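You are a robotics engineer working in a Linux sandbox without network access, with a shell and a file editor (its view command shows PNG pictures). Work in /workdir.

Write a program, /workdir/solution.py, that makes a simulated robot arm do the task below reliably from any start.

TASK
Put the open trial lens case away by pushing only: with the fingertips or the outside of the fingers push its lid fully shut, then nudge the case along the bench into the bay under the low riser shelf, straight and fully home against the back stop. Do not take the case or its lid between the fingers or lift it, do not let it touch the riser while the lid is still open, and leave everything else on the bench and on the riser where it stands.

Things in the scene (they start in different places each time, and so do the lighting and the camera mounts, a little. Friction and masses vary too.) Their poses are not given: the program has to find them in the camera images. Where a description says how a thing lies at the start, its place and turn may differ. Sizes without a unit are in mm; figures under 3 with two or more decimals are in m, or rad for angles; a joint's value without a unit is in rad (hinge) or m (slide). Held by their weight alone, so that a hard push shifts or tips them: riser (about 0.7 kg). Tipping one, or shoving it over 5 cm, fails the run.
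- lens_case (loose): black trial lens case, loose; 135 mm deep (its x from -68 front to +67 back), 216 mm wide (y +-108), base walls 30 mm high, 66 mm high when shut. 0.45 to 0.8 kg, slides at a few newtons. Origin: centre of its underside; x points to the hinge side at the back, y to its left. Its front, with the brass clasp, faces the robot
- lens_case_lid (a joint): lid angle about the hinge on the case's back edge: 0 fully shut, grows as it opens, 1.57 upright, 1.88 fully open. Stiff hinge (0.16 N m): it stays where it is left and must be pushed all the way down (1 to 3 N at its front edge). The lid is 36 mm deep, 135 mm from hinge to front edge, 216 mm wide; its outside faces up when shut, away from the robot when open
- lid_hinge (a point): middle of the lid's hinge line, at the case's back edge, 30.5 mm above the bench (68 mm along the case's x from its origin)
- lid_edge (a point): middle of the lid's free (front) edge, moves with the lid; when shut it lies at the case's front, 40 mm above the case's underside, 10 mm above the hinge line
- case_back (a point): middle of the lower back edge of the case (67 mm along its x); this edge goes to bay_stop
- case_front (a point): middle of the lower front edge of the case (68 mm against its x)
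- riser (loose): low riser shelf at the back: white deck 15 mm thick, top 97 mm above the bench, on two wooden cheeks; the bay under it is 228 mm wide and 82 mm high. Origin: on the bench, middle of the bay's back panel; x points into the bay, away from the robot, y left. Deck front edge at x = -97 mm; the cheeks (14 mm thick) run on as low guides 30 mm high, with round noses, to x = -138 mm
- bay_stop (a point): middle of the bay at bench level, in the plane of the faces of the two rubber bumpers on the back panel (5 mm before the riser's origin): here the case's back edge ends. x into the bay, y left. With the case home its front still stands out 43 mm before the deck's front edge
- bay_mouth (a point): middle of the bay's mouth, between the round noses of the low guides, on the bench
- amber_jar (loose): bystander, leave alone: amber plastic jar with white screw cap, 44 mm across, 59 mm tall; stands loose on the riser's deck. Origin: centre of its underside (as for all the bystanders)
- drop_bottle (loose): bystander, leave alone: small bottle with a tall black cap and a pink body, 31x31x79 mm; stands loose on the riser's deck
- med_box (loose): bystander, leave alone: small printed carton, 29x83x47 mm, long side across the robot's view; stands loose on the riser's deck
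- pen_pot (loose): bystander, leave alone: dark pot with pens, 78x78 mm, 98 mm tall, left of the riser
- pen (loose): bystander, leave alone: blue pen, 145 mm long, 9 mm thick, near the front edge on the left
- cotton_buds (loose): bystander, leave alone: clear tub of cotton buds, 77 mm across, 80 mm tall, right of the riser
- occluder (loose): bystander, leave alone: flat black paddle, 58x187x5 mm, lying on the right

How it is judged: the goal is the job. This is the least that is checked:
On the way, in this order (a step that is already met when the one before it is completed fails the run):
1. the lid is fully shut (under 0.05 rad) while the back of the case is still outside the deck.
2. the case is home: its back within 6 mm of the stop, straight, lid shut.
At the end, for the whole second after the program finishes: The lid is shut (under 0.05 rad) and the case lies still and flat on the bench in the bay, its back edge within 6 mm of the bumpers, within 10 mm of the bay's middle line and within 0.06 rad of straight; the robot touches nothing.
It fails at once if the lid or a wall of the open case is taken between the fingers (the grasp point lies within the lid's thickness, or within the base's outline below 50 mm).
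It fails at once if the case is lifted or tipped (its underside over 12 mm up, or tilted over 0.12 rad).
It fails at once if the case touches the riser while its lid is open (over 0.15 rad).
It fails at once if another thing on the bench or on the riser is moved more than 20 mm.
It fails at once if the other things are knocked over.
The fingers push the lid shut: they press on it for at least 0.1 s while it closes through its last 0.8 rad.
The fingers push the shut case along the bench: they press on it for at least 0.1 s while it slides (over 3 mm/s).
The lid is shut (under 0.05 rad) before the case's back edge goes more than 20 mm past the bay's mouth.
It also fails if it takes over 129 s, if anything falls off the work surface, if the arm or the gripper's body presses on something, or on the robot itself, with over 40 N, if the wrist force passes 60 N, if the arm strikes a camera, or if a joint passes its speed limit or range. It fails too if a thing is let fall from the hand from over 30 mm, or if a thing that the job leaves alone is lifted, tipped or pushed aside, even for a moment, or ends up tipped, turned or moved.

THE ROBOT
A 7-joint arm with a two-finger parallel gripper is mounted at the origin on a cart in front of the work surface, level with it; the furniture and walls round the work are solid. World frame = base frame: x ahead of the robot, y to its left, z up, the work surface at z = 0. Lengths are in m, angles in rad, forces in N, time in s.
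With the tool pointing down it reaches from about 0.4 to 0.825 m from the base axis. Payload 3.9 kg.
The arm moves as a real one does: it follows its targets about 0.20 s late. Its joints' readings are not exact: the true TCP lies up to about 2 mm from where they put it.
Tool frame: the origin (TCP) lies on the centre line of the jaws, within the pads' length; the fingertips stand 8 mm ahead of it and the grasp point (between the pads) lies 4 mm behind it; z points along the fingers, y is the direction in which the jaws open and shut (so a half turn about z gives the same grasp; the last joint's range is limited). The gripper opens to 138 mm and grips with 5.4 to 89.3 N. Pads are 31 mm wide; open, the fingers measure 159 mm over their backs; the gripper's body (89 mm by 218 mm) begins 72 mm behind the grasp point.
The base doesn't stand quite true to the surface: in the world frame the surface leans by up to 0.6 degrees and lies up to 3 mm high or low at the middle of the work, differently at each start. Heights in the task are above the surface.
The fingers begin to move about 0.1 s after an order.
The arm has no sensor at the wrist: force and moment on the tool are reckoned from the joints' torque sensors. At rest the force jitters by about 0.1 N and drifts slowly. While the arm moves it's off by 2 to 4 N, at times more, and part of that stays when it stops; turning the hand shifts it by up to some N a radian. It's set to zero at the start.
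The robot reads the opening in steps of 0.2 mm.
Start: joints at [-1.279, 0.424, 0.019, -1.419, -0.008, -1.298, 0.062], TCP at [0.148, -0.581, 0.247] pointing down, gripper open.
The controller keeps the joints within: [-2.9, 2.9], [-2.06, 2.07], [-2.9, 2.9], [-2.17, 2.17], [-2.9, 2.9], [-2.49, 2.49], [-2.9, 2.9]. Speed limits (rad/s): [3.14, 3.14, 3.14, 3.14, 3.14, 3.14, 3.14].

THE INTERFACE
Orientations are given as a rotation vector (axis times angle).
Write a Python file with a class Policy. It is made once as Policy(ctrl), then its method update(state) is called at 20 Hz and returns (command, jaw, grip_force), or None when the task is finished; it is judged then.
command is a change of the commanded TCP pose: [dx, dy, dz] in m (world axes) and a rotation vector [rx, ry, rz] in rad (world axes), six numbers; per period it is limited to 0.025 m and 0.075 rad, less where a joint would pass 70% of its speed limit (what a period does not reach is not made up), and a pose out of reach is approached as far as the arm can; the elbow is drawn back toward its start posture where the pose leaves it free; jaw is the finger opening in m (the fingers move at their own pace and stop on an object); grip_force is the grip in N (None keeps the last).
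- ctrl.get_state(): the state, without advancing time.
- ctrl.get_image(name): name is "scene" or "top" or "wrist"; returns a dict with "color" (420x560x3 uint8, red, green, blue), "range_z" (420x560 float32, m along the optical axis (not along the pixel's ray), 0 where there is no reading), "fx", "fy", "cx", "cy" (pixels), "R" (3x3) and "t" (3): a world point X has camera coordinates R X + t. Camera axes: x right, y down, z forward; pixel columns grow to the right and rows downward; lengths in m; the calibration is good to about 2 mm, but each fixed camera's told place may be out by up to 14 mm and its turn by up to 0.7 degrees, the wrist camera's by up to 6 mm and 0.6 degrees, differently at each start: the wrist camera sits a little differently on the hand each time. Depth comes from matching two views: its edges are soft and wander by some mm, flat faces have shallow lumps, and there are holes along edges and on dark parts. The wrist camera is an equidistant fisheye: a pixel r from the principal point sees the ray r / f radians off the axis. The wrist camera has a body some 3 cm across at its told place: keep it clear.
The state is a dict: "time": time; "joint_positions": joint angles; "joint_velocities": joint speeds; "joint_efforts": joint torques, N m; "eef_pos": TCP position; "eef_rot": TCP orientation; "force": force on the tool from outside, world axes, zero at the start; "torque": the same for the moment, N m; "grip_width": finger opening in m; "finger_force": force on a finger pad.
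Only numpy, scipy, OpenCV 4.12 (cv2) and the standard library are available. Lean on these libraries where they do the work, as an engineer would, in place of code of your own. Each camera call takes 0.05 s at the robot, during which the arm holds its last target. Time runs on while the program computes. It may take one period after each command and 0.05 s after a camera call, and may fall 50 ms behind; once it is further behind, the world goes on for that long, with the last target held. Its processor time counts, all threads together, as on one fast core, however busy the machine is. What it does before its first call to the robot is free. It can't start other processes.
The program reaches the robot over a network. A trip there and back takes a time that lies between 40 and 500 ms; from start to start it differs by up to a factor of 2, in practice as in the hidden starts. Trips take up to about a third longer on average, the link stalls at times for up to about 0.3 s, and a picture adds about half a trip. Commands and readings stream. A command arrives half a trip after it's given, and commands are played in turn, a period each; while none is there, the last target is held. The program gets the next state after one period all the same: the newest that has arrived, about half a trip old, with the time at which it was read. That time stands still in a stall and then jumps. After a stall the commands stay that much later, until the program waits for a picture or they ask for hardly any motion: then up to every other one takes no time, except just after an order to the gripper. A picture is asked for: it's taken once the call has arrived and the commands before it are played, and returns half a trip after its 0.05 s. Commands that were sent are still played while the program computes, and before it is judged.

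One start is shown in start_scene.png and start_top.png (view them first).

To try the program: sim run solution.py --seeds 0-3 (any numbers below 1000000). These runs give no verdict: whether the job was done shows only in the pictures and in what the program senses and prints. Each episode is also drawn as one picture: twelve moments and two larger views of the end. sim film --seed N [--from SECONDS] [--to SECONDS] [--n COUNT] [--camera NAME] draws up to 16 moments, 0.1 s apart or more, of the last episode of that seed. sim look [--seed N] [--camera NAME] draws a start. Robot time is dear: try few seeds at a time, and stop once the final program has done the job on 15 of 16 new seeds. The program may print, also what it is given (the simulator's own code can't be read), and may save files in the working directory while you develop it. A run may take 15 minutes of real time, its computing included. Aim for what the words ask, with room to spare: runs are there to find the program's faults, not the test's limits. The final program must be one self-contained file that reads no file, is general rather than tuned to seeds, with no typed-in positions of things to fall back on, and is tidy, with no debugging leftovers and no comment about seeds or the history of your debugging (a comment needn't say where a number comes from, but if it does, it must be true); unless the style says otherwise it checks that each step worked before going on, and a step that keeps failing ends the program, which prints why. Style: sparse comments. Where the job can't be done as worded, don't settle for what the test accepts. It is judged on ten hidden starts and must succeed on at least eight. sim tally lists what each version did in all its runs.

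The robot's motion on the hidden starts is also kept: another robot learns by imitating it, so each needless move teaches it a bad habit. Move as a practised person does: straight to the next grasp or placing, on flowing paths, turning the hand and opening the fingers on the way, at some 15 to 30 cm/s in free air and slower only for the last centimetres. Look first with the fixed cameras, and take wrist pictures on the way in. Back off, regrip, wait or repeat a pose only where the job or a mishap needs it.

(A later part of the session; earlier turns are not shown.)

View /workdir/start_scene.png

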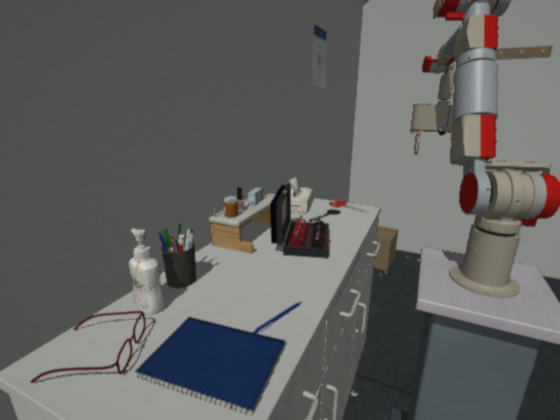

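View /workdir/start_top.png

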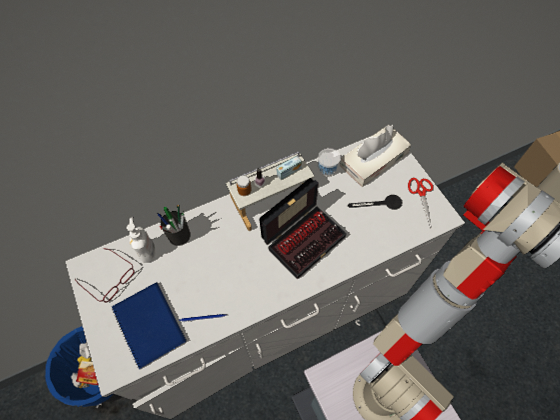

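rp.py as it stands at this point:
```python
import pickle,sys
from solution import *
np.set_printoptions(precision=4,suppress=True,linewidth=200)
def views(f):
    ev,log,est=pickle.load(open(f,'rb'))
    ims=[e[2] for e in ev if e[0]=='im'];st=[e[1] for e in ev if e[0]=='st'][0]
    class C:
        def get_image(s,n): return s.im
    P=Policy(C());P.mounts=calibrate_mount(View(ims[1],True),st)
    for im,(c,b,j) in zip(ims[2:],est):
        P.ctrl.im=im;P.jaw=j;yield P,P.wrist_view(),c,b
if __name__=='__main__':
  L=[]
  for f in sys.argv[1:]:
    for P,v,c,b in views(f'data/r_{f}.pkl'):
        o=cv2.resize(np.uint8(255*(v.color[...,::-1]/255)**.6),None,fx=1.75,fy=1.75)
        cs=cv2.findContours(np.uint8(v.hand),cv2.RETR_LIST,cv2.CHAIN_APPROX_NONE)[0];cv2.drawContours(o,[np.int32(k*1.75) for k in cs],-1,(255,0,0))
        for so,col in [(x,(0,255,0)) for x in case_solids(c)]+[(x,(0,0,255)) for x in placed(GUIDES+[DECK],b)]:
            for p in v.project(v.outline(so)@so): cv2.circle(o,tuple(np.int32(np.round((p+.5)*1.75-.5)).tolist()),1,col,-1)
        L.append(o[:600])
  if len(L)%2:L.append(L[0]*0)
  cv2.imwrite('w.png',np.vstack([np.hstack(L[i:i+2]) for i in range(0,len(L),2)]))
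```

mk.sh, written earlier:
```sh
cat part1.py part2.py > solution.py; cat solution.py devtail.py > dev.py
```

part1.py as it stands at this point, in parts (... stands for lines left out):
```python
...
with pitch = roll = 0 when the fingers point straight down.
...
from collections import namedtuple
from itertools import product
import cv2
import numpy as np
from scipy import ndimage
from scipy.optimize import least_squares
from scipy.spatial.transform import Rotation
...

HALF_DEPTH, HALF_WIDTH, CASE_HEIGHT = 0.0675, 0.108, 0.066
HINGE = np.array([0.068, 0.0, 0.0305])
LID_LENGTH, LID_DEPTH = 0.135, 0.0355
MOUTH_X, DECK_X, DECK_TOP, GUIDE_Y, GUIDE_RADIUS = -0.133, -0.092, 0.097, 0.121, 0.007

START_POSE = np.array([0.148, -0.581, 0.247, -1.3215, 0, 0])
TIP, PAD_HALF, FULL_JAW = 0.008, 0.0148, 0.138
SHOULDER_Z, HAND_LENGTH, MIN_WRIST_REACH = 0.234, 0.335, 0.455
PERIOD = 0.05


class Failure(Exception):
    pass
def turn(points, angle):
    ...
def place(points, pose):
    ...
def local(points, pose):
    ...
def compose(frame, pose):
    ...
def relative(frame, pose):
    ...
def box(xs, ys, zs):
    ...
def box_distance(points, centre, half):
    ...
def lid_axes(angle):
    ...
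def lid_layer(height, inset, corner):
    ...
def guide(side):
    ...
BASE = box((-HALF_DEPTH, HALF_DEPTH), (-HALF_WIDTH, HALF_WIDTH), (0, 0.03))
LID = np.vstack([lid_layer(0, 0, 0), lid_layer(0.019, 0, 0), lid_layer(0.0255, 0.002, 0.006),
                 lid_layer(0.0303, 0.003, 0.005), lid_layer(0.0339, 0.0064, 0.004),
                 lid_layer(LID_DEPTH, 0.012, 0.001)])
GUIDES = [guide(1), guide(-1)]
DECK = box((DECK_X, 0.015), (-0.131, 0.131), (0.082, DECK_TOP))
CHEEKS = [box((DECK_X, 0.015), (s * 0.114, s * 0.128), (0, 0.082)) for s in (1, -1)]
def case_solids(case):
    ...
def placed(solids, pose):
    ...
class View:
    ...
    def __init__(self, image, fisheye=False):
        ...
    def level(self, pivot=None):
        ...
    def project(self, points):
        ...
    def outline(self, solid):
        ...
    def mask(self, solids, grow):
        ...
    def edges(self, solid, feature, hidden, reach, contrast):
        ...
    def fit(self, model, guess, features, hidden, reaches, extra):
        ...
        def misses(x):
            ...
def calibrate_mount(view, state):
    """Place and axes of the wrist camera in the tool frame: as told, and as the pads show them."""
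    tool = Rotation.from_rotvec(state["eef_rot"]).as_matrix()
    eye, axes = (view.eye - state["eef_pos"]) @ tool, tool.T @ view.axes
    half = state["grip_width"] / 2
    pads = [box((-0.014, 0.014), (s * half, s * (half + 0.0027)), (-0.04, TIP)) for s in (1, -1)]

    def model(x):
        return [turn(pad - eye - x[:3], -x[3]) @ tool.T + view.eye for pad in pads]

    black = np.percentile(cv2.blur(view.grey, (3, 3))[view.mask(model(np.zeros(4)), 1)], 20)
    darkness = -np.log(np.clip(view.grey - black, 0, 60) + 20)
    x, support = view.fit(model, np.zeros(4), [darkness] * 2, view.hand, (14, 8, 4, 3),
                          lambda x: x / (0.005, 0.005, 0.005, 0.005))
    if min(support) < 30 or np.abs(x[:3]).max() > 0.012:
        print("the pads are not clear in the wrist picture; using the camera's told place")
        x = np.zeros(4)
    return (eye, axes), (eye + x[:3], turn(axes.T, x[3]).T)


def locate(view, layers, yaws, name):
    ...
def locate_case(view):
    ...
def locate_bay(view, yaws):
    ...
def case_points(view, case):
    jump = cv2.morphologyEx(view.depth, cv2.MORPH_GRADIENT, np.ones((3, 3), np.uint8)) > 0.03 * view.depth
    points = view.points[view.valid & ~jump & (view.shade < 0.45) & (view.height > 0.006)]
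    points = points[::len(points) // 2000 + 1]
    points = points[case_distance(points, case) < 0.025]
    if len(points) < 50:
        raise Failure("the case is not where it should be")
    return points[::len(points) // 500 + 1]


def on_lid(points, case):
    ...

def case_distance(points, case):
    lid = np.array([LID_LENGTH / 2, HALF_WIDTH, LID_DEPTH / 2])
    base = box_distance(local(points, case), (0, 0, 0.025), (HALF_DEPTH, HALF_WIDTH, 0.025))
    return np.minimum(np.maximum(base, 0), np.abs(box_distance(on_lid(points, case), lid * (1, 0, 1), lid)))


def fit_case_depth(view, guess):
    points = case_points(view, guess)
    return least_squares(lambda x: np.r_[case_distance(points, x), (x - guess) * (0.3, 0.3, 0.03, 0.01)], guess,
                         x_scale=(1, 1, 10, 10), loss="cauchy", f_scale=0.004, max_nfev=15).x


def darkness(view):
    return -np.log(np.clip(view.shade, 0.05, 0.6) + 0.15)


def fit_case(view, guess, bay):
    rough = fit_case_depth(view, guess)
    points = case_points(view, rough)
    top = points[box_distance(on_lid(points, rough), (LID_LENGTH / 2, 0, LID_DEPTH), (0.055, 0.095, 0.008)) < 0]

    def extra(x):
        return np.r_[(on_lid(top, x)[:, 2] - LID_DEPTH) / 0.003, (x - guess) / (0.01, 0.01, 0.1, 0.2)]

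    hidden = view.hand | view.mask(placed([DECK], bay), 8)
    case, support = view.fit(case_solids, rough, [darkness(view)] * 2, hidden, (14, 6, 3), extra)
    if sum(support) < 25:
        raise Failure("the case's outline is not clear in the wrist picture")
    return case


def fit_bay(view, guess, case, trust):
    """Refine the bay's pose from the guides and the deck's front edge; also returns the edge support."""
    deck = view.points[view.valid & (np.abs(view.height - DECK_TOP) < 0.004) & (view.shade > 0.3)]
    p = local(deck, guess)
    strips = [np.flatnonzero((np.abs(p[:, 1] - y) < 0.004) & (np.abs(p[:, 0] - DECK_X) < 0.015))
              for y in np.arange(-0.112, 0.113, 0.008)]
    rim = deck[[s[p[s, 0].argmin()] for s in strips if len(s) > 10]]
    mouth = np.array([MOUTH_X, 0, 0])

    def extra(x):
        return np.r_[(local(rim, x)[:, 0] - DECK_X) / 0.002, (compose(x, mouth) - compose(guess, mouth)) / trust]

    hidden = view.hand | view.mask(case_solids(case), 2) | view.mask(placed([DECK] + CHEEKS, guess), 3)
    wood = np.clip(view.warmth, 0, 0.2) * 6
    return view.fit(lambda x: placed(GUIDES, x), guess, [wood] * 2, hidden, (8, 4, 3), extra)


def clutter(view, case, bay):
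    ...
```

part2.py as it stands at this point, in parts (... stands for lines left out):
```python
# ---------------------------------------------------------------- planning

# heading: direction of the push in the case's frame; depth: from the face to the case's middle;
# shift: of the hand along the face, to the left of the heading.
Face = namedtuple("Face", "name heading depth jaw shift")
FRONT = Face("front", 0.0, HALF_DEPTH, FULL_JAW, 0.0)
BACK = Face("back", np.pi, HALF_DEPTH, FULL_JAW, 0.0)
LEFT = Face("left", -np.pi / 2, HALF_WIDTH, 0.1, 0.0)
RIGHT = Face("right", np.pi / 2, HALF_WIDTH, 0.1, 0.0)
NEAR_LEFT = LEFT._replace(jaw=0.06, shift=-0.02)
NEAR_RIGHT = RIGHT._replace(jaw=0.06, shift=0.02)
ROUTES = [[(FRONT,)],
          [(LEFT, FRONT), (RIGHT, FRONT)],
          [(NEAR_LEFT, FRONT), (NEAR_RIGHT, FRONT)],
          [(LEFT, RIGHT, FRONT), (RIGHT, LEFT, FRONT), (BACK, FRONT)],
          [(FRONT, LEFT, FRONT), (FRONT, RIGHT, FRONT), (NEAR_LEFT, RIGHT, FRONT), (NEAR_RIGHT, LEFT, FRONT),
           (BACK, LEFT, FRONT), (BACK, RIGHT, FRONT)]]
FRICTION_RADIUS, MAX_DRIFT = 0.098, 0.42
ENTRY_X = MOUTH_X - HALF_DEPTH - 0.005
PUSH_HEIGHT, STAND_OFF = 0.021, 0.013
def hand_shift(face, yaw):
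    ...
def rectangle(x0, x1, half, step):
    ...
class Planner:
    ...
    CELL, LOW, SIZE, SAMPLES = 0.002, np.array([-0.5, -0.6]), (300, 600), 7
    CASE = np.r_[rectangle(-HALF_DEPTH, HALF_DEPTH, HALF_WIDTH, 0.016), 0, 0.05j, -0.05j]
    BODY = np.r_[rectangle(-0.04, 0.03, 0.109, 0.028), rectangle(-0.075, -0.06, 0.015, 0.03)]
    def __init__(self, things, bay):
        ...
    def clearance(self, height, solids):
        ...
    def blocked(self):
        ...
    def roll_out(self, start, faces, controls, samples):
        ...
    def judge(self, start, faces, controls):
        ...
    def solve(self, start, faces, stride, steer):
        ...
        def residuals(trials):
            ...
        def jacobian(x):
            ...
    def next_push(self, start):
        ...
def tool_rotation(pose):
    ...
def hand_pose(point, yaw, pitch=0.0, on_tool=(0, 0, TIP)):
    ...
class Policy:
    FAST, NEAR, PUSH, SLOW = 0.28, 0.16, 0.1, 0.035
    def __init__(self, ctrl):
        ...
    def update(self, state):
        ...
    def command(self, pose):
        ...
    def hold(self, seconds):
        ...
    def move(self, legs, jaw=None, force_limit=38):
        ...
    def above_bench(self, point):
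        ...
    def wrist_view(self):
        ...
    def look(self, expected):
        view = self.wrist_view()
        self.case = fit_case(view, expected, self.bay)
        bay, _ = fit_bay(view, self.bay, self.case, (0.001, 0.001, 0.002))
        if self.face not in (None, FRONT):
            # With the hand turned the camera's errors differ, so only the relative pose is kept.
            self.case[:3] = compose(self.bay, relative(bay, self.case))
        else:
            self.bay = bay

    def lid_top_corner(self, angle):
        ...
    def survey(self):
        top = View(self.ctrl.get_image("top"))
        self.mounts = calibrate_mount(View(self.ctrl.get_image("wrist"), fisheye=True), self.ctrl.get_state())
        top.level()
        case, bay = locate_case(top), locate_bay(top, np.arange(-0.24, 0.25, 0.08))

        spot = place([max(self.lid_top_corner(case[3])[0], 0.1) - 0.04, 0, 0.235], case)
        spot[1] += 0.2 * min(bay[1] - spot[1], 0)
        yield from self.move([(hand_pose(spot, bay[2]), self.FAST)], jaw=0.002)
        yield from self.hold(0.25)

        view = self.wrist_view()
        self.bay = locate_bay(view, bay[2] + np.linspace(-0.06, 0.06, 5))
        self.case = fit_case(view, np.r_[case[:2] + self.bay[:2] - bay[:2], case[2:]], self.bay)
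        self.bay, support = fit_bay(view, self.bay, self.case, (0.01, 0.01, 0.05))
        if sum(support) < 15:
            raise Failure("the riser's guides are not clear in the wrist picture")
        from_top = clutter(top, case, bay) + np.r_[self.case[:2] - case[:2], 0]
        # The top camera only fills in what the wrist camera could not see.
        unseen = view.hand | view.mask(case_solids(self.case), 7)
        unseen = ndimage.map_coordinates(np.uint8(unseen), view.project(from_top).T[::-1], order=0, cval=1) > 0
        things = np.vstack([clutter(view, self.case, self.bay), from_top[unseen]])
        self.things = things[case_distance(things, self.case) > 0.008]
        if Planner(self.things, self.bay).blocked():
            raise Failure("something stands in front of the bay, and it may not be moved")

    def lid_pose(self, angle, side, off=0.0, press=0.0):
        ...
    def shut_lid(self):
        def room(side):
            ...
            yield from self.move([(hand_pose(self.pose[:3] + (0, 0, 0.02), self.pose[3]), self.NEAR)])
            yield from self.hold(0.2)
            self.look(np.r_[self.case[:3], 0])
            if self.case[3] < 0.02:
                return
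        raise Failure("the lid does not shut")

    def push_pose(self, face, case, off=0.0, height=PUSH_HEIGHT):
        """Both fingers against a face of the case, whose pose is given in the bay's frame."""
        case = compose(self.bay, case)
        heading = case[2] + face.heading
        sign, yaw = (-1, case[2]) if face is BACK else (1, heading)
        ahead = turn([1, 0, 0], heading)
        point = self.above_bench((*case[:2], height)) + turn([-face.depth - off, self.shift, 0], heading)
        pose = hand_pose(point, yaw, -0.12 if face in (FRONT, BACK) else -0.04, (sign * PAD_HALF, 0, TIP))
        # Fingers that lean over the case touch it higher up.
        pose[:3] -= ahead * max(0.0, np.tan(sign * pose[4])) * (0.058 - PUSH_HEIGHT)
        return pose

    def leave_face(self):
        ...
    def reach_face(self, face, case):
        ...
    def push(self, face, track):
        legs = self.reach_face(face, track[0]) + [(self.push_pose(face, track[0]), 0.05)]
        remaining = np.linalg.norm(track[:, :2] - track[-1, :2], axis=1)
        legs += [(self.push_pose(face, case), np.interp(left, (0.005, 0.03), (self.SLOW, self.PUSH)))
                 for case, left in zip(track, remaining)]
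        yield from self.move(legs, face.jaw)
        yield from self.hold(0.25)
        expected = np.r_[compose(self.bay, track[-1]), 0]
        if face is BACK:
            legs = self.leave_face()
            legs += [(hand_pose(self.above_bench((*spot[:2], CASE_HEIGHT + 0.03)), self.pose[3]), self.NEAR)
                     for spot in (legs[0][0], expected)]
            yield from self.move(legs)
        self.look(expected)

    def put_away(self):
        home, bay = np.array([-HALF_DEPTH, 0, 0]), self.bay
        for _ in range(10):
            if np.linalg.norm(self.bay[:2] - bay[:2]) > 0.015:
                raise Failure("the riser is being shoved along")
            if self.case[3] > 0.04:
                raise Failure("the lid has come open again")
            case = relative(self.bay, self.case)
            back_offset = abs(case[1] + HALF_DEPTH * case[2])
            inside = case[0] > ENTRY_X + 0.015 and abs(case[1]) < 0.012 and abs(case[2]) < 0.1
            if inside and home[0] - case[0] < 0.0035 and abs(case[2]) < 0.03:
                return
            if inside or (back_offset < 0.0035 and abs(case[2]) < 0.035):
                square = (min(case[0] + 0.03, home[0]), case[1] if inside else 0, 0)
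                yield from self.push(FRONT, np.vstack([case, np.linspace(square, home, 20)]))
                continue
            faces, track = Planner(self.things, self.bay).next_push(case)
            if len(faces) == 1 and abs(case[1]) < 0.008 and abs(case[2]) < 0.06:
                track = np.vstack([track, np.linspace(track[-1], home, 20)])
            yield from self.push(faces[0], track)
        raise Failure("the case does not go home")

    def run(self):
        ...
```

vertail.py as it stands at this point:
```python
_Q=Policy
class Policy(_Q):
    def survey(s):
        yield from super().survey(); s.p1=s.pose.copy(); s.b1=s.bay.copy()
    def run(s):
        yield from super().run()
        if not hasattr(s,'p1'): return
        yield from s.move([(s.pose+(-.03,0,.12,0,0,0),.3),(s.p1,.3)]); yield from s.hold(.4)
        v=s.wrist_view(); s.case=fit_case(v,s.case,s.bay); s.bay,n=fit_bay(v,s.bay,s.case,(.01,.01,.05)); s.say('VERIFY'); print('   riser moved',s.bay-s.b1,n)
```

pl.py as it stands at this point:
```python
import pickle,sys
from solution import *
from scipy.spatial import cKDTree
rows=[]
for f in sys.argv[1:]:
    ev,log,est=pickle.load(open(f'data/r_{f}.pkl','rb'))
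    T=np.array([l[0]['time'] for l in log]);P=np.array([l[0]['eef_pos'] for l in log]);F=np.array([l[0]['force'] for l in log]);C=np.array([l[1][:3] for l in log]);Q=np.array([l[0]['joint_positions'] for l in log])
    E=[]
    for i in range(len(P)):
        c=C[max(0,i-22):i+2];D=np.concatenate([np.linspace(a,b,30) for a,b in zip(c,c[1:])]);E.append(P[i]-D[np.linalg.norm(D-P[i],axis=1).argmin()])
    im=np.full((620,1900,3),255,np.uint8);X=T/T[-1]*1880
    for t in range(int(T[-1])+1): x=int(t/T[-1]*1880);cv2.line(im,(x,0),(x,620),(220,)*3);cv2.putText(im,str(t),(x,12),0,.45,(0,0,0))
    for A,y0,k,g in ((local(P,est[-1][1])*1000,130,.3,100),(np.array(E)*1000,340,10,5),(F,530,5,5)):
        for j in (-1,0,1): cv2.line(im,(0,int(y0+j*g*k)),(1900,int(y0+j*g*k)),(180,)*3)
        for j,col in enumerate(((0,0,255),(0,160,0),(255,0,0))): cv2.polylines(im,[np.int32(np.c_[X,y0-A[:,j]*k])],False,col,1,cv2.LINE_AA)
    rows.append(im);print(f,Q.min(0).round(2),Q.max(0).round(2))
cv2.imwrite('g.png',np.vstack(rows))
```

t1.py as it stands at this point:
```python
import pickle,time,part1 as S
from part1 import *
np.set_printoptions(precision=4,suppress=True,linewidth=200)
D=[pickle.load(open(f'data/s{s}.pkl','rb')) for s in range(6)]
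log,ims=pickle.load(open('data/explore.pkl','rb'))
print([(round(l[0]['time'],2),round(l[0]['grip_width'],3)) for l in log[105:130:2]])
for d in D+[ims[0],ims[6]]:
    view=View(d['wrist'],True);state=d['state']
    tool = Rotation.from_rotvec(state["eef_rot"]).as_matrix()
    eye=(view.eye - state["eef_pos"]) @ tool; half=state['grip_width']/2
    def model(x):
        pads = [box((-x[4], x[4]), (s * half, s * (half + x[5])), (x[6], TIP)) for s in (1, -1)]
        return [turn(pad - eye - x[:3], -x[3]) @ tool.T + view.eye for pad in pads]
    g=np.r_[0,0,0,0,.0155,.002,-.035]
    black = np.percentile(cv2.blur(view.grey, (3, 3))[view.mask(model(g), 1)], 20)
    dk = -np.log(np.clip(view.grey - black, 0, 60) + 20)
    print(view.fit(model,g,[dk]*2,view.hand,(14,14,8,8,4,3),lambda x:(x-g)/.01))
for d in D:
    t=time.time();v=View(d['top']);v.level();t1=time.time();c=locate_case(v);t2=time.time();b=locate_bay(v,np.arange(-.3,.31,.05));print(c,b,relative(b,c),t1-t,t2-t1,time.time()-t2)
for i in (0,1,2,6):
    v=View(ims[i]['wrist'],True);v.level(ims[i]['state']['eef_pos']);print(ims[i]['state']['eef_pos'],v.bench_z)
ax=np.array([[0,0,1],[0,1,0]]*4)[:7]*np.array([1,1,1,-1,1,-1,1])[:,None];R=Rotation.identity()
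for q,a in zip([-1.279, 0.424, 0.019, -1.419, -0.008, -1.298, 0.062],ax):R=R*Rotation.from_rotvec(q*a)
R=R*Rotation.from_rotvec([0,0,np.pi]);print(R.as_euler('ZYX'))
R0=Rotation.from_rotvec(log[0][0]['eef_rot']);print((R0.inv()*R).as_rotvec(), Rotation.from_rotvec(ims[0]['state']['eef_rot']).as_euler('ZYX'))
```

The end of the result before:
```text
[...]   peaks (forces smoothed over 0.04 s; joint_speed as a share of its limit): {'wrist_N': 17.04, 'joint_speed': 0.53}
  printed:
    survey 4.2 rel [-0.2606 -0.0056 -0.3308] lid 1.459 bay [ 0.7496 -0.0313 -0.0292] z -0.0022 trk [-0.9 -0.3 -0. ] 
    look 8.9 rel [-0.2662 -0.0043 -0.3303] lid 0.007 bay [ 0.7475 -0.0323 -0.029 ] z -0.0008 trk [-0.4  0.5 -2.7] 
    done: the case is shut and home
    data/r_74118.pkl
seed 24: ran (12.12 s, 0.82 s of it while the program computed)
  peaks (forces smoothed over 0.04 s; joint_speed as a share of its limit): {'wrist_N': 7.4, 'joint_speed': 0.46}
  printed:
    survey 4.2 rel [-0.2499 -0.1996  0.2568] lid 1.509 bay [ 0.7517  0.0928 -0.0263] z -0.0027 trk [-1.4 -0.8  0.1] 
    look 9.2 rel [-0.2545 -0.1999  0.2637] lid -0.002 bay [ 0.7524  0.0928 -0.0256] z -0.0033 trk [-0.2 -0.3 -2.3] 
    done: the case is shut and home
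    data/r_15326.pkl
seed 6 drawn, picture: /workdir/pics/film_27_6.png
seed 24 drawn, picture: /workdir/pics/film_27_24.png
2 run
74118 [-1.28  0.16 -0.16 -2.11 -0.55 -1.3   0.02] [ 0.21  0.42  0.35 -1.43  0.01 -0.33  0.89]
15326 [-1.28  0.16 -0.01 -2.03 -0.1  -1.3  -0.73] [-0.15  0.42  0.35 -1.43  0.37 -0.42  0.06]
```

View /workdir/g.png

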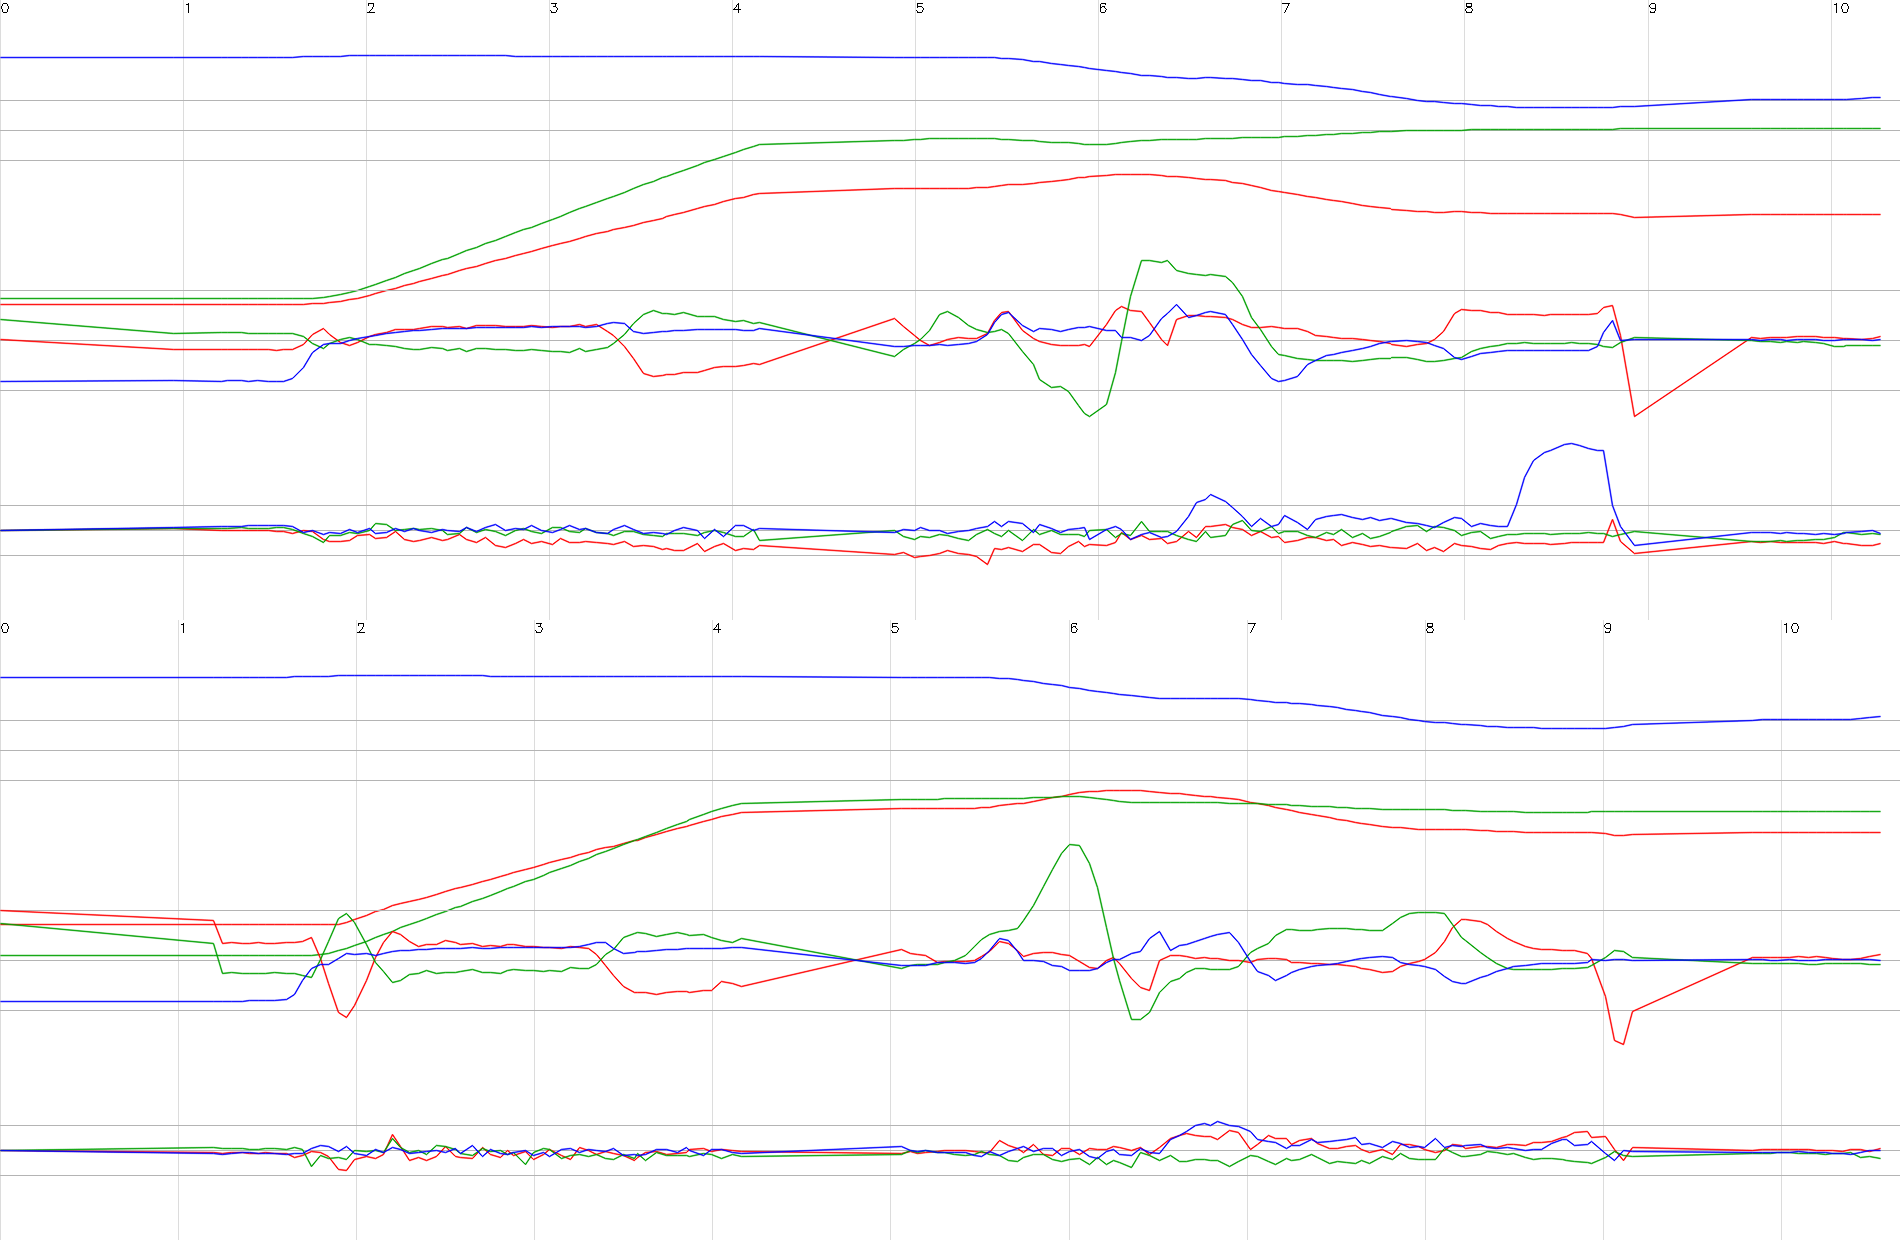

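```bash
cd /workdir; python3 - <<'E'
def rep(s,a,b):
    assert a in s,a
    return s.replace(a,b)
s=open('part1.py').read()
s=rep(s,"""        return np.r_[(local(rim, x)[:, 0] - DECK_X) / 0.002, (compose(x, mouth) - compose(guess, mouth)) / trust]""",
"""        # The guess enters in many small parts, so that the robust loss cannot discard it.
        prior = np.repeat((compose(x, mouth) - compose(guess, mouth)) / trust / 5, 25)
        return np.r_[(local(rim, x)[:, 0] - DECK_X) / 0.002, prior]""")
open('part1.py','w').write(s)
s=open('part2.py').read()
s=rep(s,"(0.001, 0.001, 0.002)","(0.003, 0.001, 0.001)")
s=rep(s,"""        yield from self.move(legs, face.jaw)
        yield from self.hold(0.25)
""","""        yield from self.move(legs, face.jaw)
""")
s=rep(s,"""        self.look(expected)""","""        yield from self.hold(0.25)
        self.look(expected)""")
open('part2.py','w').write(s)
s=open('vertail.py').read()
s=s.replace("s.case=fit_case(v,s.case,s.bay);","g=s.case;s.case,m=v.fit(lambda x:[np.vstack(case_solids(x))],g,[darkness(v)],v.hand|v.mask(placed([DECK],s.bay),5),(6,3),lambda x:(x-g)/(.01,.01,.1,.0001));")
open('vertail.py','w').write(s)
E
sh mk.sh; cat > t6.py <<'E'
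from rp import *
f0=View.fit;sup=[]
def f1(s,*a): r=f0(s,*a);sup.append(r[1]);return r
View.fit=f1
for f in ('02429','64442','44454','69208','19941','24305','14195','52540'):
    pb=None
    for P,v,c,b in views(f'data/r_{f}.pkl'):
        c2=fit_case(v,c+(.008,-.008,.04,0),b); b2,_=fit_bay(v,b if pb is None else pb,c2,(.003,.001,.001));pb=b
        print(f,sup,((c2-c)*1000).round(1),((b2-b)*1000).round(1),relative(b2,c2));sup.clear()
    ev,log,est=pickle.load(open(f'data/r_{f}.pkl','rb'));ims=[e[2] for e in ev if e[0]=='im']
    if len(ims)-2>len(est):
        P.ctrl.im=ims[-1];v=P.wrist_view()
        c3,m=v.fit(lambda x:[np.vstack(case_solids(x))],c,[darkness(v)],v.hand|v.mask(placed([DECK],b),5),(6,3),lambda x:(x-c)/(.01,.01,.1,.0001));b3,n=fit_bay(v,b,c3,(.01,.01,.05));print('   VERIFY',relative(b3,c3),b3-est[0][1],sup);sup.clear()
E
python3 t6.py
```

```text
02429 [[91, 91], [57, 125], [34, 32]] [ 0.  -0.  -0.1 -0. ] [-0.  0. -0.] [-0.2619  0.0241  0.6236]
02429 [[0, 76], [0, 48]] [ 0.   0.  -0.2 -1.1] [  0.9  -1.  -10.2] [-0.2662  0.0218  0.6278]
02429 [[2, 34], [11, 44]] [-0.2 -0.   4.4  0. ] [-0.1  0.3  5. ] [-0.3146 -0.0008  0.0574]
02429 [[0, 57], [29, 0]] [-0.   0.  -0.1 -0.2] [ 0.1 -0.   0.3] [-0.0696 -0.0048  0.0008]
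   VERIFY [-0.0679 -0.0078  0.0047] [0.0002 0.0006 0.0024] [[84], [34, 0]]
64442 [[96, 100], [62, 135], [35, 29]] [ 0.   0.  -0.1 -0.1] [-0. -0.  0.] [-0.2549 -0.101   0.4047]
64442 [[0, 77], [0, 53]] [ 0.1  0.  -0.1 -0.4] [ 0.   0.  -0.2] [-0.2637 -0.103   0.426 ]
64442 [[0, 94], [0, 49]] [ 1.4 -1.3 -0.6  3.1] [ 1.4 -1.3  0. ] [-0.2884  0.0003 -0.0045]
64442 [[0, 56], [0, 0]] [-0.  -1.4  0.6  0.6] [-0.1 -0.   0. ] [-0.0692 -0.0031 -0.0005]
   VERIFY [-0.0678 -0.0027  0.0036] [ 0.0011 -0.0006 -0.0047] [[79], [14, 18]]
44454 [[95, 97], [39, 142], [34, 36]] [-0.  0. -0.  0.] [ 0. -0. -0.] [-0.2405  0.0099  0.2962]
44454 [[0, 76], [40, 49]] [ 0.   0.   0.1 -0. ] [-0.   0.1  0.5] [-0.2467  0.0075  0.2985]
44454 [[0, 83], [0, 2]] [-0.1 -1.9 -1.4 -2.7] [-0.1  0.2  0. ] [-0.2061  0.0007  0.0034]
44454 [[0, 57], [31, 0]] [ 0.  -0.1  0.1  0.4] [-0.  -0.  -0.1] [-0.0691 -0.0015 -0.    ]
   VERIFY [-0.0679 -0.0023 -0.0005] [ 0.0001  0.0001 -0.    ] [[72], [19, 16]]
69208 [[100, 100], [35, 136], [33, 32]] [ 0.   0.  -0.1  0.1] [-0. -0.  0.] [-0.2495  0.0203  0.1758]
69208 [[0, 120], [43, 53]] [ 0.  -0.   0.2 -0. ] [ 0.  0. -0.] [-0.253   0.0184  0.1779]
69208 [[0, 87], [0, 3]] [ 0.  -0.1  0.3  2.2] [0. 0. 0.] [-0.2058  0.0018 -0.0056]
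69208 [[0, 56], [0, 0]] [ 0.  -0.2 -0.   1.3] [ 0.1 -0.  -0.1] [-0.0692  0.0002  0.0012]
   VERIFY [-0.0688 -0.0023 -0.0024] [-0.0001  0.0004  0.0042] [[80], [19, 14]]
19941 [[89, 90], [47, 133], [35, 34]] [-0.   0.  -0.2  0.1] [0. 0. 0.] [-0.2681  0.031   0.2229]
19941 [[0, 74], [12, 54]] [-0.   0.   0.   0.1] [-0.1  0.1  0.1] [-0.2719  0.0303  0.2249]
Traceback (most recent call last):
  File "/workdir/t6.py", line 8, in <module>
    c2=fit_case(v,c+(.008,-.008,.04,0),b); b2,_=fit_bay(v,b if pb is None else pb,c2,(.003,.001,.001));pb=b
  File "/workdir/solution.py", line 317, in fit_case
    raise Failure("the case's outline is not clear in the wrist picture")
solution.Failure: the case's outline is not clear in the wrist picture
```

```bash
cd /workdir; python3 - <<'E'
s=open('part1.py').read()
a=s.index("    def extra(x):\n        return np.r_[(on_lid");b=s.index("def fit_bay")
s=s[:a]+'''    def model(x):
        # x[4] widens the outline, to take up errors in range without favouring one side.
        solids = [s + x[4] * turn(local(s, x) * (1 / HALF_DEPTH, 1 / HALF_WIDTH, 0), x[2]) for s in case_solids(x)]
        return solids if rough[3] > 0.15 else [np.vstack(solids)]

    def extra(x):
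        return np.r_[(on_lid(top, x)[:, 2] - LID_DEPTH) / 0.003, (x[:4] - guess) / (0.01, 0.01, 0.1, 0.2),
                     np.full(20, x[4] / 0.002)]

    hidden = view.hand | view.mask(placed([DECK], bay), 8)
    reach = int(view.focal[0] * 0.014 / (view.eye[2] - CASE_HEIGHT))
    x, support = view.fit(model, np.r_[rough, 0], [darkness(view)] * 2, hidden, (reach, 12, 6, 3), extra)
    if sum(support) < 25:
        raise Failure("the case's outline is not clear in the wrist picture")
    return x[:4]


'''+s[b:]
open('part1.py','w').write(s)
s=open('t6.py').read()
s=s.replace("sup.append(r[1])","sup.append((r[1],r[0][4:].round(4).tolist()))")
a=s.index("c3,m=");b=s.index("b3,n=");s=s[:a]+"c3=fit_case(v,c,b);"+s[b:]
s=s.replace("        print(f,sup","        k=len(sup);sp=np.ptp([fit_case(v,c+np.random.uniform(-1,1,4)*(.015,.015,.1,0),b) for _ in range(5)],axis=0);del sup[k:]\n        print(f,(sp*1000).round(1),sup[-2:]")
open('t6.py','w').write(s)
s=open('vertail.py').read()
a=s.index("g=s.case;");b=s.index(" s.bay,n=");open('vertail.py','w').write(s[:a]+"s.case=fit_case(v,s.case,s.bay);"+s[b:])
E
sh mk.sh; python3 t6.py
```

```text
02429 [0.  0.  0.1 0.2] [([56, 123], [0.0003]), ([34, 32], [])] [-0.2 -0.1  1.1 -0.2] [-0.  0. -0.] [-0.2622  0.024   0.6248]
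02429 [0.  0.  0.1 0.6] [([137], [0.0007]), ([0, 48], [])] [-0.5 -0.3  1.7 -7.4] [  0.9  -1.  -10.2] [-0.2667  0.0214  0.6297]
02429 [0.  0.  0.2 0.1] [([83], [0.0006]), ([11, 44], [])] [-0.9 -0.1  6.  -1.6] [-0.1  0.3  5. ] [-0.3153 -0.0009  0.0591]
02429 [0.  0.  0.1 0.6] [([67], [0.0014]), ([31, 0], [])] [ 1.3 -1.5  0.1  0.2] [ 0.1 -0.   0.3] [-0.0683 -0.0063  0.001 ]
   VERIFY [-0.068  -0.0078  0.0045] [0.0002 0.0006 0.0024] [([82], [-0.0001]), ([34, 0], [])]
64442 [0.  0.  0.1 0.1] [([65, 136], [-0.0002]), ([35, 29], [])] [ 0.2  0.1 -1.2 -0.3] [-0. -0.  0.] [-0.2547 -0.101   0.4036]
64442 [0.  0.  0.1 0.2] [([137], [0.0003]), ([0, 53], [])] [-0.2 -0.1  1.1 -3.2] [ 0.   0.  -0.2] [-0.2639 -0.1031  0.4271]
64442 [0.  0.  0.2 0.8] [([98], [0.0007]), ([0, 49], [])] [ 1.3 -0.8  2.  -6. ] [ 1.4 -1.3  0. ] [-0.2885  0.0007 -0.0018]
64442 [0.1 0.  0.3 1. ] [([66], [0.0011]), ([0, 0], [])] [ 1.1 -0.7 -0.2 -1.1] [-0.1 -0.   0. ] [-0.0681 -0.0024 -0.0012]
   VERIFY [-0.0681 -0.0025  0.0031] [ 0.0011 -0.0006 -0.0047] [([77], [-0.0004]), ([14, 18], [])]
44454 [0.  0.  0.1 0.4] [([39, 142], [0.0]), ([34, 36], [])] [ 0.   0.   0.1 -0.3] [ 0. -0. -0.] [-0.2405  0.0099  0.2963]
44454 [0.  0.  0.2 0.2] [([137], [0.0005]), ([40, 49], [])] [-0.4 -0.1  0.8 -5.2] [-0.   0.1  0.5] [-0.2471  0.0074  0.2992]
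44454 [0.  0.  0.1 0.3] [([121], [0.0015]), ([0, 2], [])] [ 1.3 -1.  -1.2 -7.3] [-0.1  0.3  0. ] [-0.2047  0.0016  0.0036]
44454 [ 0.5  0.5 11.6  0.9] [([67], [0.0012]), ([31, 0], [])] [ 1.2 -1.1 -0.3 -0.4] [-0.  -0.  -0.1] [-0.0679 -0.0026 -0.0004]
   VERIFY [-0.0667 -0.0011 -0.0006] [0.0001 0.0001 0.0001] [([77], [0.0012]), ([19, 16], [])]
69208 [0.  0.  0.1 0.3] [([34, 136], [0.0002]), ([33, 32], [])] [-0.2 -0.   0.5  0.9] [-0. -0.  0.] [-0.2497  0.0202  0.1763]
69208 [0.  0.  0.2 0.4] [([179], [0.0002]), ([43, 53], [])] [-0.2 -0.   2.3 -3.8] [ 0.  0. -0.] [-0.2531  0.0183  0.18  ]
69208 [0.  0.  0.2 0.8] [([118], [0.0014]), ([0, 2], [])] [ 1.2 -0.9 -1.8 -7.3] [ 0. -0.  0.] [-0.2046  0.0011 -0.0077]
69208 [0.  0.  0.1 0.1] [([65], [0.0011]), ([27, 0], [])] [ 1.1 -1.   0.1 -0.1] [ 0.   0.9 -0.1] [-0.0681 -0.0016  0.0013]
Traceback (most recent call last):
  File "/workdir/t6.py", line 14, in <module>
    c3=fit_case(v,c,b);b3,n=fit_bay(v,b,c3,(.01,.01,.05));print('   VERIFY',relative(b3,c3),b3-est[0][1],sup);sup.clear()
  File "/workdir/solution.py", line 324, in fit_case
    raise Failure("the case's outline is not clear in the wrist picture")
solution.Failure: the case's outline is not clear in the wrist picture
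```

```bash
cd /workdir; python3 - <<'E'
from rp import *
f='69208'
for P,v,c,b in views(f'data/r_{f}.pkl'): print(fit_case_depth(v,c)-c)
ev,log,est=pickle.load(open(f'data/r_{f}.pkl','rb'));P.ctrl.im=ev[-1][2];v=P.wrist_view();print(fit_case_depth(v,c)-c);print(np.histogram(case_points(v,c)[:,2]))
E
```

```text
[-0.0001 -0.      0.0022 -0.0039]
[-0.0032 -0.0006  0.0036 -0.0038]
[-0.      0.      0.     -0.0083]
[ 0.      0.      0.0001 -0.0024]
[-0.0482  0.0036 -0.522  -0.0026]
(array([  4,  22,   0,   0,   0,   0,   0,   0, 213, 124]), array([0.0236, 0.0284, 0.0331, 0.0379, 0.0426, 0.0473, 0.0521, 0.0568, 0.0616, 0.0663, 0.071 ]))
```

```bash
cd /workdir; python3 - <<'E'
def rep(s,a,b):
    assert a in s,a
    return s.replace(a,b)
s=open('part1.py').read()
s=rep(s,"""    points = view.points[view.valid & ~jump & (view.shade < 0.45) & (view.height > 0.006)]""",
"""    lowest = 0.04 if view.fisheye else 0.006
    points = view.points[view.valid & ~jump & (view.shade < 0.45) & (view.height > lowest)]""")
s=rep(s,"""def fit_case_depth(view, guess):
    points = case_points(view, guess)
    return least_squares(lambda x: np.r_[case_distance(points, x), (x - guess) * (0.3, 0.3, 0.03, 0.01)], guess,
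                         x_scale=(1, 1, 10, 10), loss="cauchy", f_scale=0.004, max_nfev=15).x""",
"""def firm(residuals):
    \"\"\"Split residuals into many small parts, so that a robust loss cannot discard them.\"\"\"
    return np.repeat(residuals / 5, 25)


def fit_case_depth(view, guess):
    points = case_points(view, guess)
    return least_squares(lambda x: np.r_[case_distance(points, x), firm((x - guess) * (0.5, 0.5, 0.06, 0.01))],
                         guess, x_scale=(1, 1, 10, 10), loss="cauchy", f_scale=0.004, max_nfev=15).x""")
s=rep(s,"np.full(20, x[4] / 0.002)","firm(x[4] / 0.0005)")
s=rep(s,"""        # The guess enters in many small parts, so that the robust loss cannot discard it.
        prior = np.repeat((compose(x, mouth) - compose(guess, mouth)) / trust / 5, 25)
        return np.r_[(local(rim, x)[:, 0] - DECK_X) / 0.002, prior]""","""        return np.r_[(local(rim, x)[:, 0] - DECK_X) / 0.002, firm((compose(x, mouth) - compose(guess, mouth)) / trust)]""")
s=rep(s,"    darkness = -np.log(np.clip(view.grey","    dark = -np.log(np.clip(view.grey").replace("[darkness] * 2","[dark] * 2")
open('part1.py','w').write(s)
s=open('part2.py').read()
s=rep(s,"home[0] - case[0] < 0.0035","home[0] - case[0] < 0.0025")
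s=s.replace('"name heading','"heading')
for n in('front','back','left','right'): s=rep(s,f'Face("{n}", ','Face(')
s=rep(s,"off=0.0, height=PUSH_HEIGHT","off=0.0").replace("(*case[:2], height)","(*case[:2], PUSH_HEIGHT)")
s=s.replace("jaw=0.002","jaw=SHUT_JAW")
open('part2.py','w').write(s)
s=open('part1.py').read()
open('part1.py','w').write(rep(s,"FULL_JAW = 0.008, 0.0148, 0.138","FULL_JAW, SHUT_JAW = 0.008, 0.0148, 0.138, 0.002"))
s=open('devtail.py').read()
open('devtail.py','w').write(s.replace("f.name","{0:'F',3:'B',-2:'L',2:'R'}[round(f.heading)]+'n'*(f.shift!=0)"))
E
sh mk.sh; python3 t6.py | cut -c1-200 | tail -19; cat dev.py vertail.py > ver.py; sim run ver.py --seeds 100-105 | tee o.txt
```

```text
02429 [0.  0.  0.2 0.2] [([56, 123], [0.0003]), ([34, 32], [])] [-0.2 -0.1  1.2 -0.1] [-0.  0. -0.] [-0.2622  0.024   0.6249]
02429 [0.  0.  0.1 0.4] [([137], [0.0007]), ([0, 48], [])] [-0.5 -0.3  1.7 -6.6] [  0.9  -1.  -10.2] [-0.2667  0.0214  0.6297]
02429 [0.  0.  0.2 0.1] [([83], [0.0006]), ([11, 44], [])] [-0.9 -0.1  6.1 -1.6] [-0.1  0.3  5. ] [-0.3153 -0.0009  0.0591]
02429 [0.1 0.  0.1 0.8] [([67], [0.0015]), ([31, 0], [])] [ 1.3 -1.5  0.1 -0. ] [ 0.1 -0.   0.3] [-0.0683 -0.0063  0.001 ]
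   VERIFY [-0.068  -0.0078  0.0044] [0.0002 0.0006 0.0024] [([82], [-0.0001]), ([34, 0], [])]
64442 [0.  0.  0.1 0.1] [([65, 136], [-0.0002]), ([35, 29], [])] [ 0.2  0.1 -1.3 -0.4] [-0. -0.  0.] [-0.2547 -0.101   0.4035]
64442 [0.  0.  0.1 0.2] [([137], [0.0003]), ([0, 53], [])] [-0.2 -0.1  1.1 -3.1] [ 0.   0.  -0.2] [-0.2639 -0.1031  0.4272]
64442 [0.  0.  0.1 0.9] [([98], [0.0007]), ([0, 49], [])] [ 1.3 -0.8  2.1 -6.2] [ 1.4 -1.3  0. ] [-0.2885  0.0008 -0.0018]
seed 100: ran (26.55 s, 2.06 s of it while the program computed)
  peaks (forces smoothed over 0.04 s; joint_speed as a share of its limit): {'wrist_N': 14.1, 'joint_speed': 0.49}
  printed:
    survey 5.0 rel [-0.233  -0.0024  0.382 ] lid 1.466 bay [ 0.7234 -0.0043 -0.0671] z -0.0043 trk [-1.4 -0.7  0. ] 
    look 10.2 rel [-0.2405 -0.005   0.3932] lid 0.001 bay [ 0.7214 -0.0053 -0.0675] z -0.0033 trk [-0.3 -0.3 -2.5] 
      plan ['L', 'F'] -> [-0.2335 -0.0125  0.3015]
    look 13.9 rel [-0.2343 -0.0142  0.299 ] lid 0.001 bay [ 0.7214 -0.0053 -0.0675] z -0.0029 trk [ 0.1 -1.2 -0.4] [-0.0153  0.0007]
      plan ['F'] -> [-0.2055 -0.     -0.    ]
    look 18.4 rel [-0.206  -0.0026 -0.001 ] lid 0.002 bay [ 0.7209 -0.0058 -0.0675] z -0.0028 trk [-0.7  0.5 -0.7] [-0.0146  0.0257]
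    look 21.5 rel [-0.068  -0.0016 -0.0001] lid 0.001 bay [ 0.7209 -0.0044 -0.0675] z -0.0038 trk [-0.4 -0.3 -0.6] [-0.0154  0.0256]
    done: the case is shut and home
    VERIFY 24.4 rel [-0.068  -0.0016 -0.0009] lid 0.002 bay [ 0.7232 -0.0035 -0.0673] z -0.0041 trk [-1.  -1.6 -0.5] 
       riser moved [-0.0002  0.0008 -0.0002] [17, 16]
    data/r_22199.pkl
seed 101: ran (26.48 s, 1.87 s of it while the program computed)
  peaks (forces smoothed over 0.04 s; joint_speed as a share of its limit): {'wrist_N': 9.3, 'joint_speed': 0.46}
  printed:
    survey 5.4 rel [-0.2537  0.0833 -0.0815] lid 1.594 bay [ 0.7489  0.0329 -0.003 ] z -0.0048 trk [-1.7  1.9  0.3] 
    look 10.8 rel [-0.2637  0.0832 -0.0834] lid -0.001 bay [ 0.7489  0.0305 -0.0029] z -0.0058 trk [-0.1 -0.4 -2.2] 
      plan ['L', 'F'] -> [-0.2697  0.     -0.    ]
    look 15.3 rel [-0.2692  0.0002  0.0008] lid -0.001 bay [ 0.7489  0.0305 -0.0029] z -0.0057 trk [ 0.4  0.1 -0.4] [-0.0149  0.    ]
    look 21.2 rel [-0.0698 -0.0002  0.0015] lid -0.001 bay [ 0.7511  0.0305 -0.0028] z -0.0043 trk [ 0.3 -0.1 -0.6] [-0.0152  0.0002]
    done: the case is shut and home
    VERIFY 24.4 rel [-0.0703 -0.0023 -0.0028] lid -0.001 bay [0.7489 0.0335 0.0025] z -0.0046 trk [-0.1 -2.8 -0.5] 
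       riser moved [0.0001 0.0006 0.0054] [21, 14]
    data/r_03435.pkl
seed 102: ran (27.85 s, 1.82 s of it while the program computed)
  peaks (forces smoothed over 0.04 s; joint_speed as a share of its limit): {'wrist_N': 7.74, 'joint_speed': 0.5}
  printed:
    survey 5.1 rel [-0.2624  0.0153  0.3913] lid 1.285 bay [ 0.7442  0.0315 -0.047 ] z -0.0045 trk [-0.9 -3.3  0. ] 
    look 9.9 rel [-0.2672  0.0128  0.3947] lid -0.000 bay [ 0.7436  0.0309 -0.0472] z -0.0044 trk [-0.2 -0.5 -2.3] 
      plan ['F'] -> [-0.2044  0.0016  0.0027]
    look 13.4 rel [-0.2054  0.0059  0.0098] lid 0.000 bay [ 0.7432  0.0316 -0.0472] z -0.0041 trk [-1.4 -0.6 -0.7] [-0.0153  0.0171]
      plan ['L', 'F'] -> [-0.2079 -0.0007  0.0184]
    look 17.3 rel [-0.2029 -0.0015  0.0254] lid -0.000 bay [ 0.7432  0.0316 -0.0472] z -0.0035 trk [ 0.2 -0.4 -1.3] [-0.0156 -0.0039]
    look 22.6 rel [-0.0685  0.0013 -0.001 ] lid -0.000 bay [ 0.7442  0.0325 -0.0472] z -0.0045 trk [ 0.2  0.8 -0.6] [-0.0155  0.0011]
    done: the case is shut and home
    VERIFY 25.8 rel [-0.0682  0.0006  0.0006] lid -0.000 bay [ 0.7443  0.0315 -0.0464] z -0.0043 trk [-0.6 -1.4 -0.2] 
       riser moved [0.0001 0.     0.0006] [19, 16]
    data/r_96623.pkl
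seed 103: ran (28.14 s, 1.37 s of it while the program computed)
  peaks (forces smoothed over 0.04 s; joint_speed as a share of its limit): {'wrist_N': 11.55, 'joint_speed': 0.56}
  printed:
    survey 5.2 rel [-0.2463  0.1235 -0.1939] lid 1.498 bay [ 0.7219 -0.0202 -0.0534] z -0.0045 trk [-1.7  1.4 -0.5] 
    look 10.4 rel [-0.2491  0.1237 -0.1976] lid -0.002 bay [ 0.7212 -0.0217 -0.0534] z -0.0051 trk [-0.1 -0.5 -2.4] 
      plan ['L', 'F'] -> [-0.2643  0.      0.0001]
    look 15.3 rel [-0.2656 -0.0001  0.0001] lid -0.001 bay [ 0.7212 -0.0217 -0.0534] z -0.0050 trk [ 0.4  0.1 -0.6] [-0.0153  0.0017]
    look 21.3 rel [-0.0704 -0.0013 -0.0021] lid -0.002 bay [ 0.7239 -0.0217 -0.0534] z -0.0049 trk [ 0.1 -0.2 -0.7] [-0.0153  0.0008]
    look 22.9 rel [-0.0684 -0.001   0.0004] lid -0.000 bay [ 0.7238 -0.0217 -0.0534] z -0.0049 trk [-0.5 -1.  -0.9] [-0.0151  0.0008]
    done: the case is shut and home
    VERIFY 26.0 rel [-0.0682 -0.0032 -0.0014] lid -0.003 bay [ 0.7218 -0.0201 -0.0507] z -0.0044 trk [-0.8 -0.6 -0.7] 
       riser moved [-0.0001  0.0002  0.0027] [36, 0]
    data/r_65290.pkl
seed 104: ran (25.01 s, 1.97 s of it while the program computed)
  peaks (forces smoothed over 0.04 s; joint_speed as a share of its limit): {'wrist_N': 6.76, 'joint_speed': 0.49}
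  printed:
    survey 4.9 rel [-0.2488  0.0569  0.0872] lid 1.445 bay [ 0.7435  0.085  -0.0564] z -0.0023 trk [-1.9  0.2 -0. ] 
    look 9.9 rel [-0.2578  0.054   0.0994] lid -0.000 bay [ 0.7419  0.0844 -0.0568] z -0.0018 trk [-1.3  2.2 -2.3] 
      plan ['L', 'F'] -> [-0.2518  0.      0.0001]
    look 14.1 rel [-0.2528 -0.001   0.0015] lid -0.001 bay [ 0.7419  0.0844 -0.0568] z -0.0015 trk [ 0.2 -0.2 -0.2] [-0.0159  0.0014]
    look 19.9 rel [-0.0683 -0.0001 -0.0018] lid 0.000 bay [ 0.7426  0.0844 -0.0568] z -0.0028 trk [ 0.2  0.8 -0.3] [-0.0153  0.0009]
    done: the case is shut and home
    VERIFY 22.9 rel [-0.069  -0.0028 -0.0002] lid -0.001 bay [ 0.7436  0.0848 -0.0541] z -0.0021 trk [-0.9 -4.2  0. ] 
       riser moved [ 0.0001 -0.0001  0.0023] [20, 8]
    data/r_49290.pkl
seed 105: ran (26.49 s, 1.4 s of it while the program computed)
  peaks (forces smoothed over 0.04 s; joint_speed as a share of its limit): {'wrist_N': 10.51, 'joint_speed': 0.55}
  printed:
    survey 4.5 rel [-0.2344 -0.1937  0.0333] lid 1.427 bay [ 0.7541  0.1077 -0.0116] z 0.0009 trk [-1.2 -0.6  0. ] 
    look 9.2 rel [-0.237  -0.1941  0.0337] lid -0.003 bay [ 0.7519  0.1063 -0.0115] z 0.0013 trk [-0.3 -0.4 -2.3] 
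      plan ['R', 'F'] -> [-0.2414 -0.      0.    ]
    look 14.7 rel [-0.2382 -0.0005 -0.0016] lid -0.002 bay [ 0.7519  0.1063 -0.0115] z 0.0009 trk [-0.5 -0.6 -0.1] [-0.0153  0.0035]
    look 20.6 rel [-0.0684 -0.0025 -0.0009] lid -0.002 bay [ 0.7507  0.1065 -0.0115] z 0.0004 trk [-1.4 -0.3 -0.7] [-0.0151  0.0017]
    done: the case is shut and home
    VERIFY 24.2 rel [-0.0687 -0.0023  0.0099] lid -0.003 bay [ 0.7562  0.107  -0.0221] z 0.0012 trk [ 0.6  3.3 -0.7] 
       riser moved [ 0.0021 -0.0007 -0.0105] [0, 17]
    data/r_61403.pkl
seed 100 drawn, picture: /workdir/pics/film_33_100.png
seed 101 drawn, picture: /workdir/pics/film_33_101.png
seed 102 drawn, picture: /workdir/pics/film_33_102.png
seed 103 drawn, picture: /workdir/pics/film_33_103.png
seed 104 drawn, picture: /workdir/pics/film_33_104.png
seed 105 drawn, picture: /workdir/pics/film_33_105.png
6 run
Traceback (most recent call last):
  File "/workdir/t6.py", line 9, in <module>
    k=len(sup);sp=np.ptp([fit_case(v,c+np.random.uniform(-1,1,4)*(.015,.015,.1,0),b) for _ in range(5)],axis=0);del sup[k:]
                          ~~~~~~~~^^^^^^^^^^^^^^^^^^^^^^^^^^^^^^^^^^^^^^^^^^^^^^^^^^
  File "/workdir/solution.py", line 330, in fit_case
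    raise Failure("the case's outline is not clear in the wrist picture")
solution.Failure: the case's outline is not clear in the wrist picture
```

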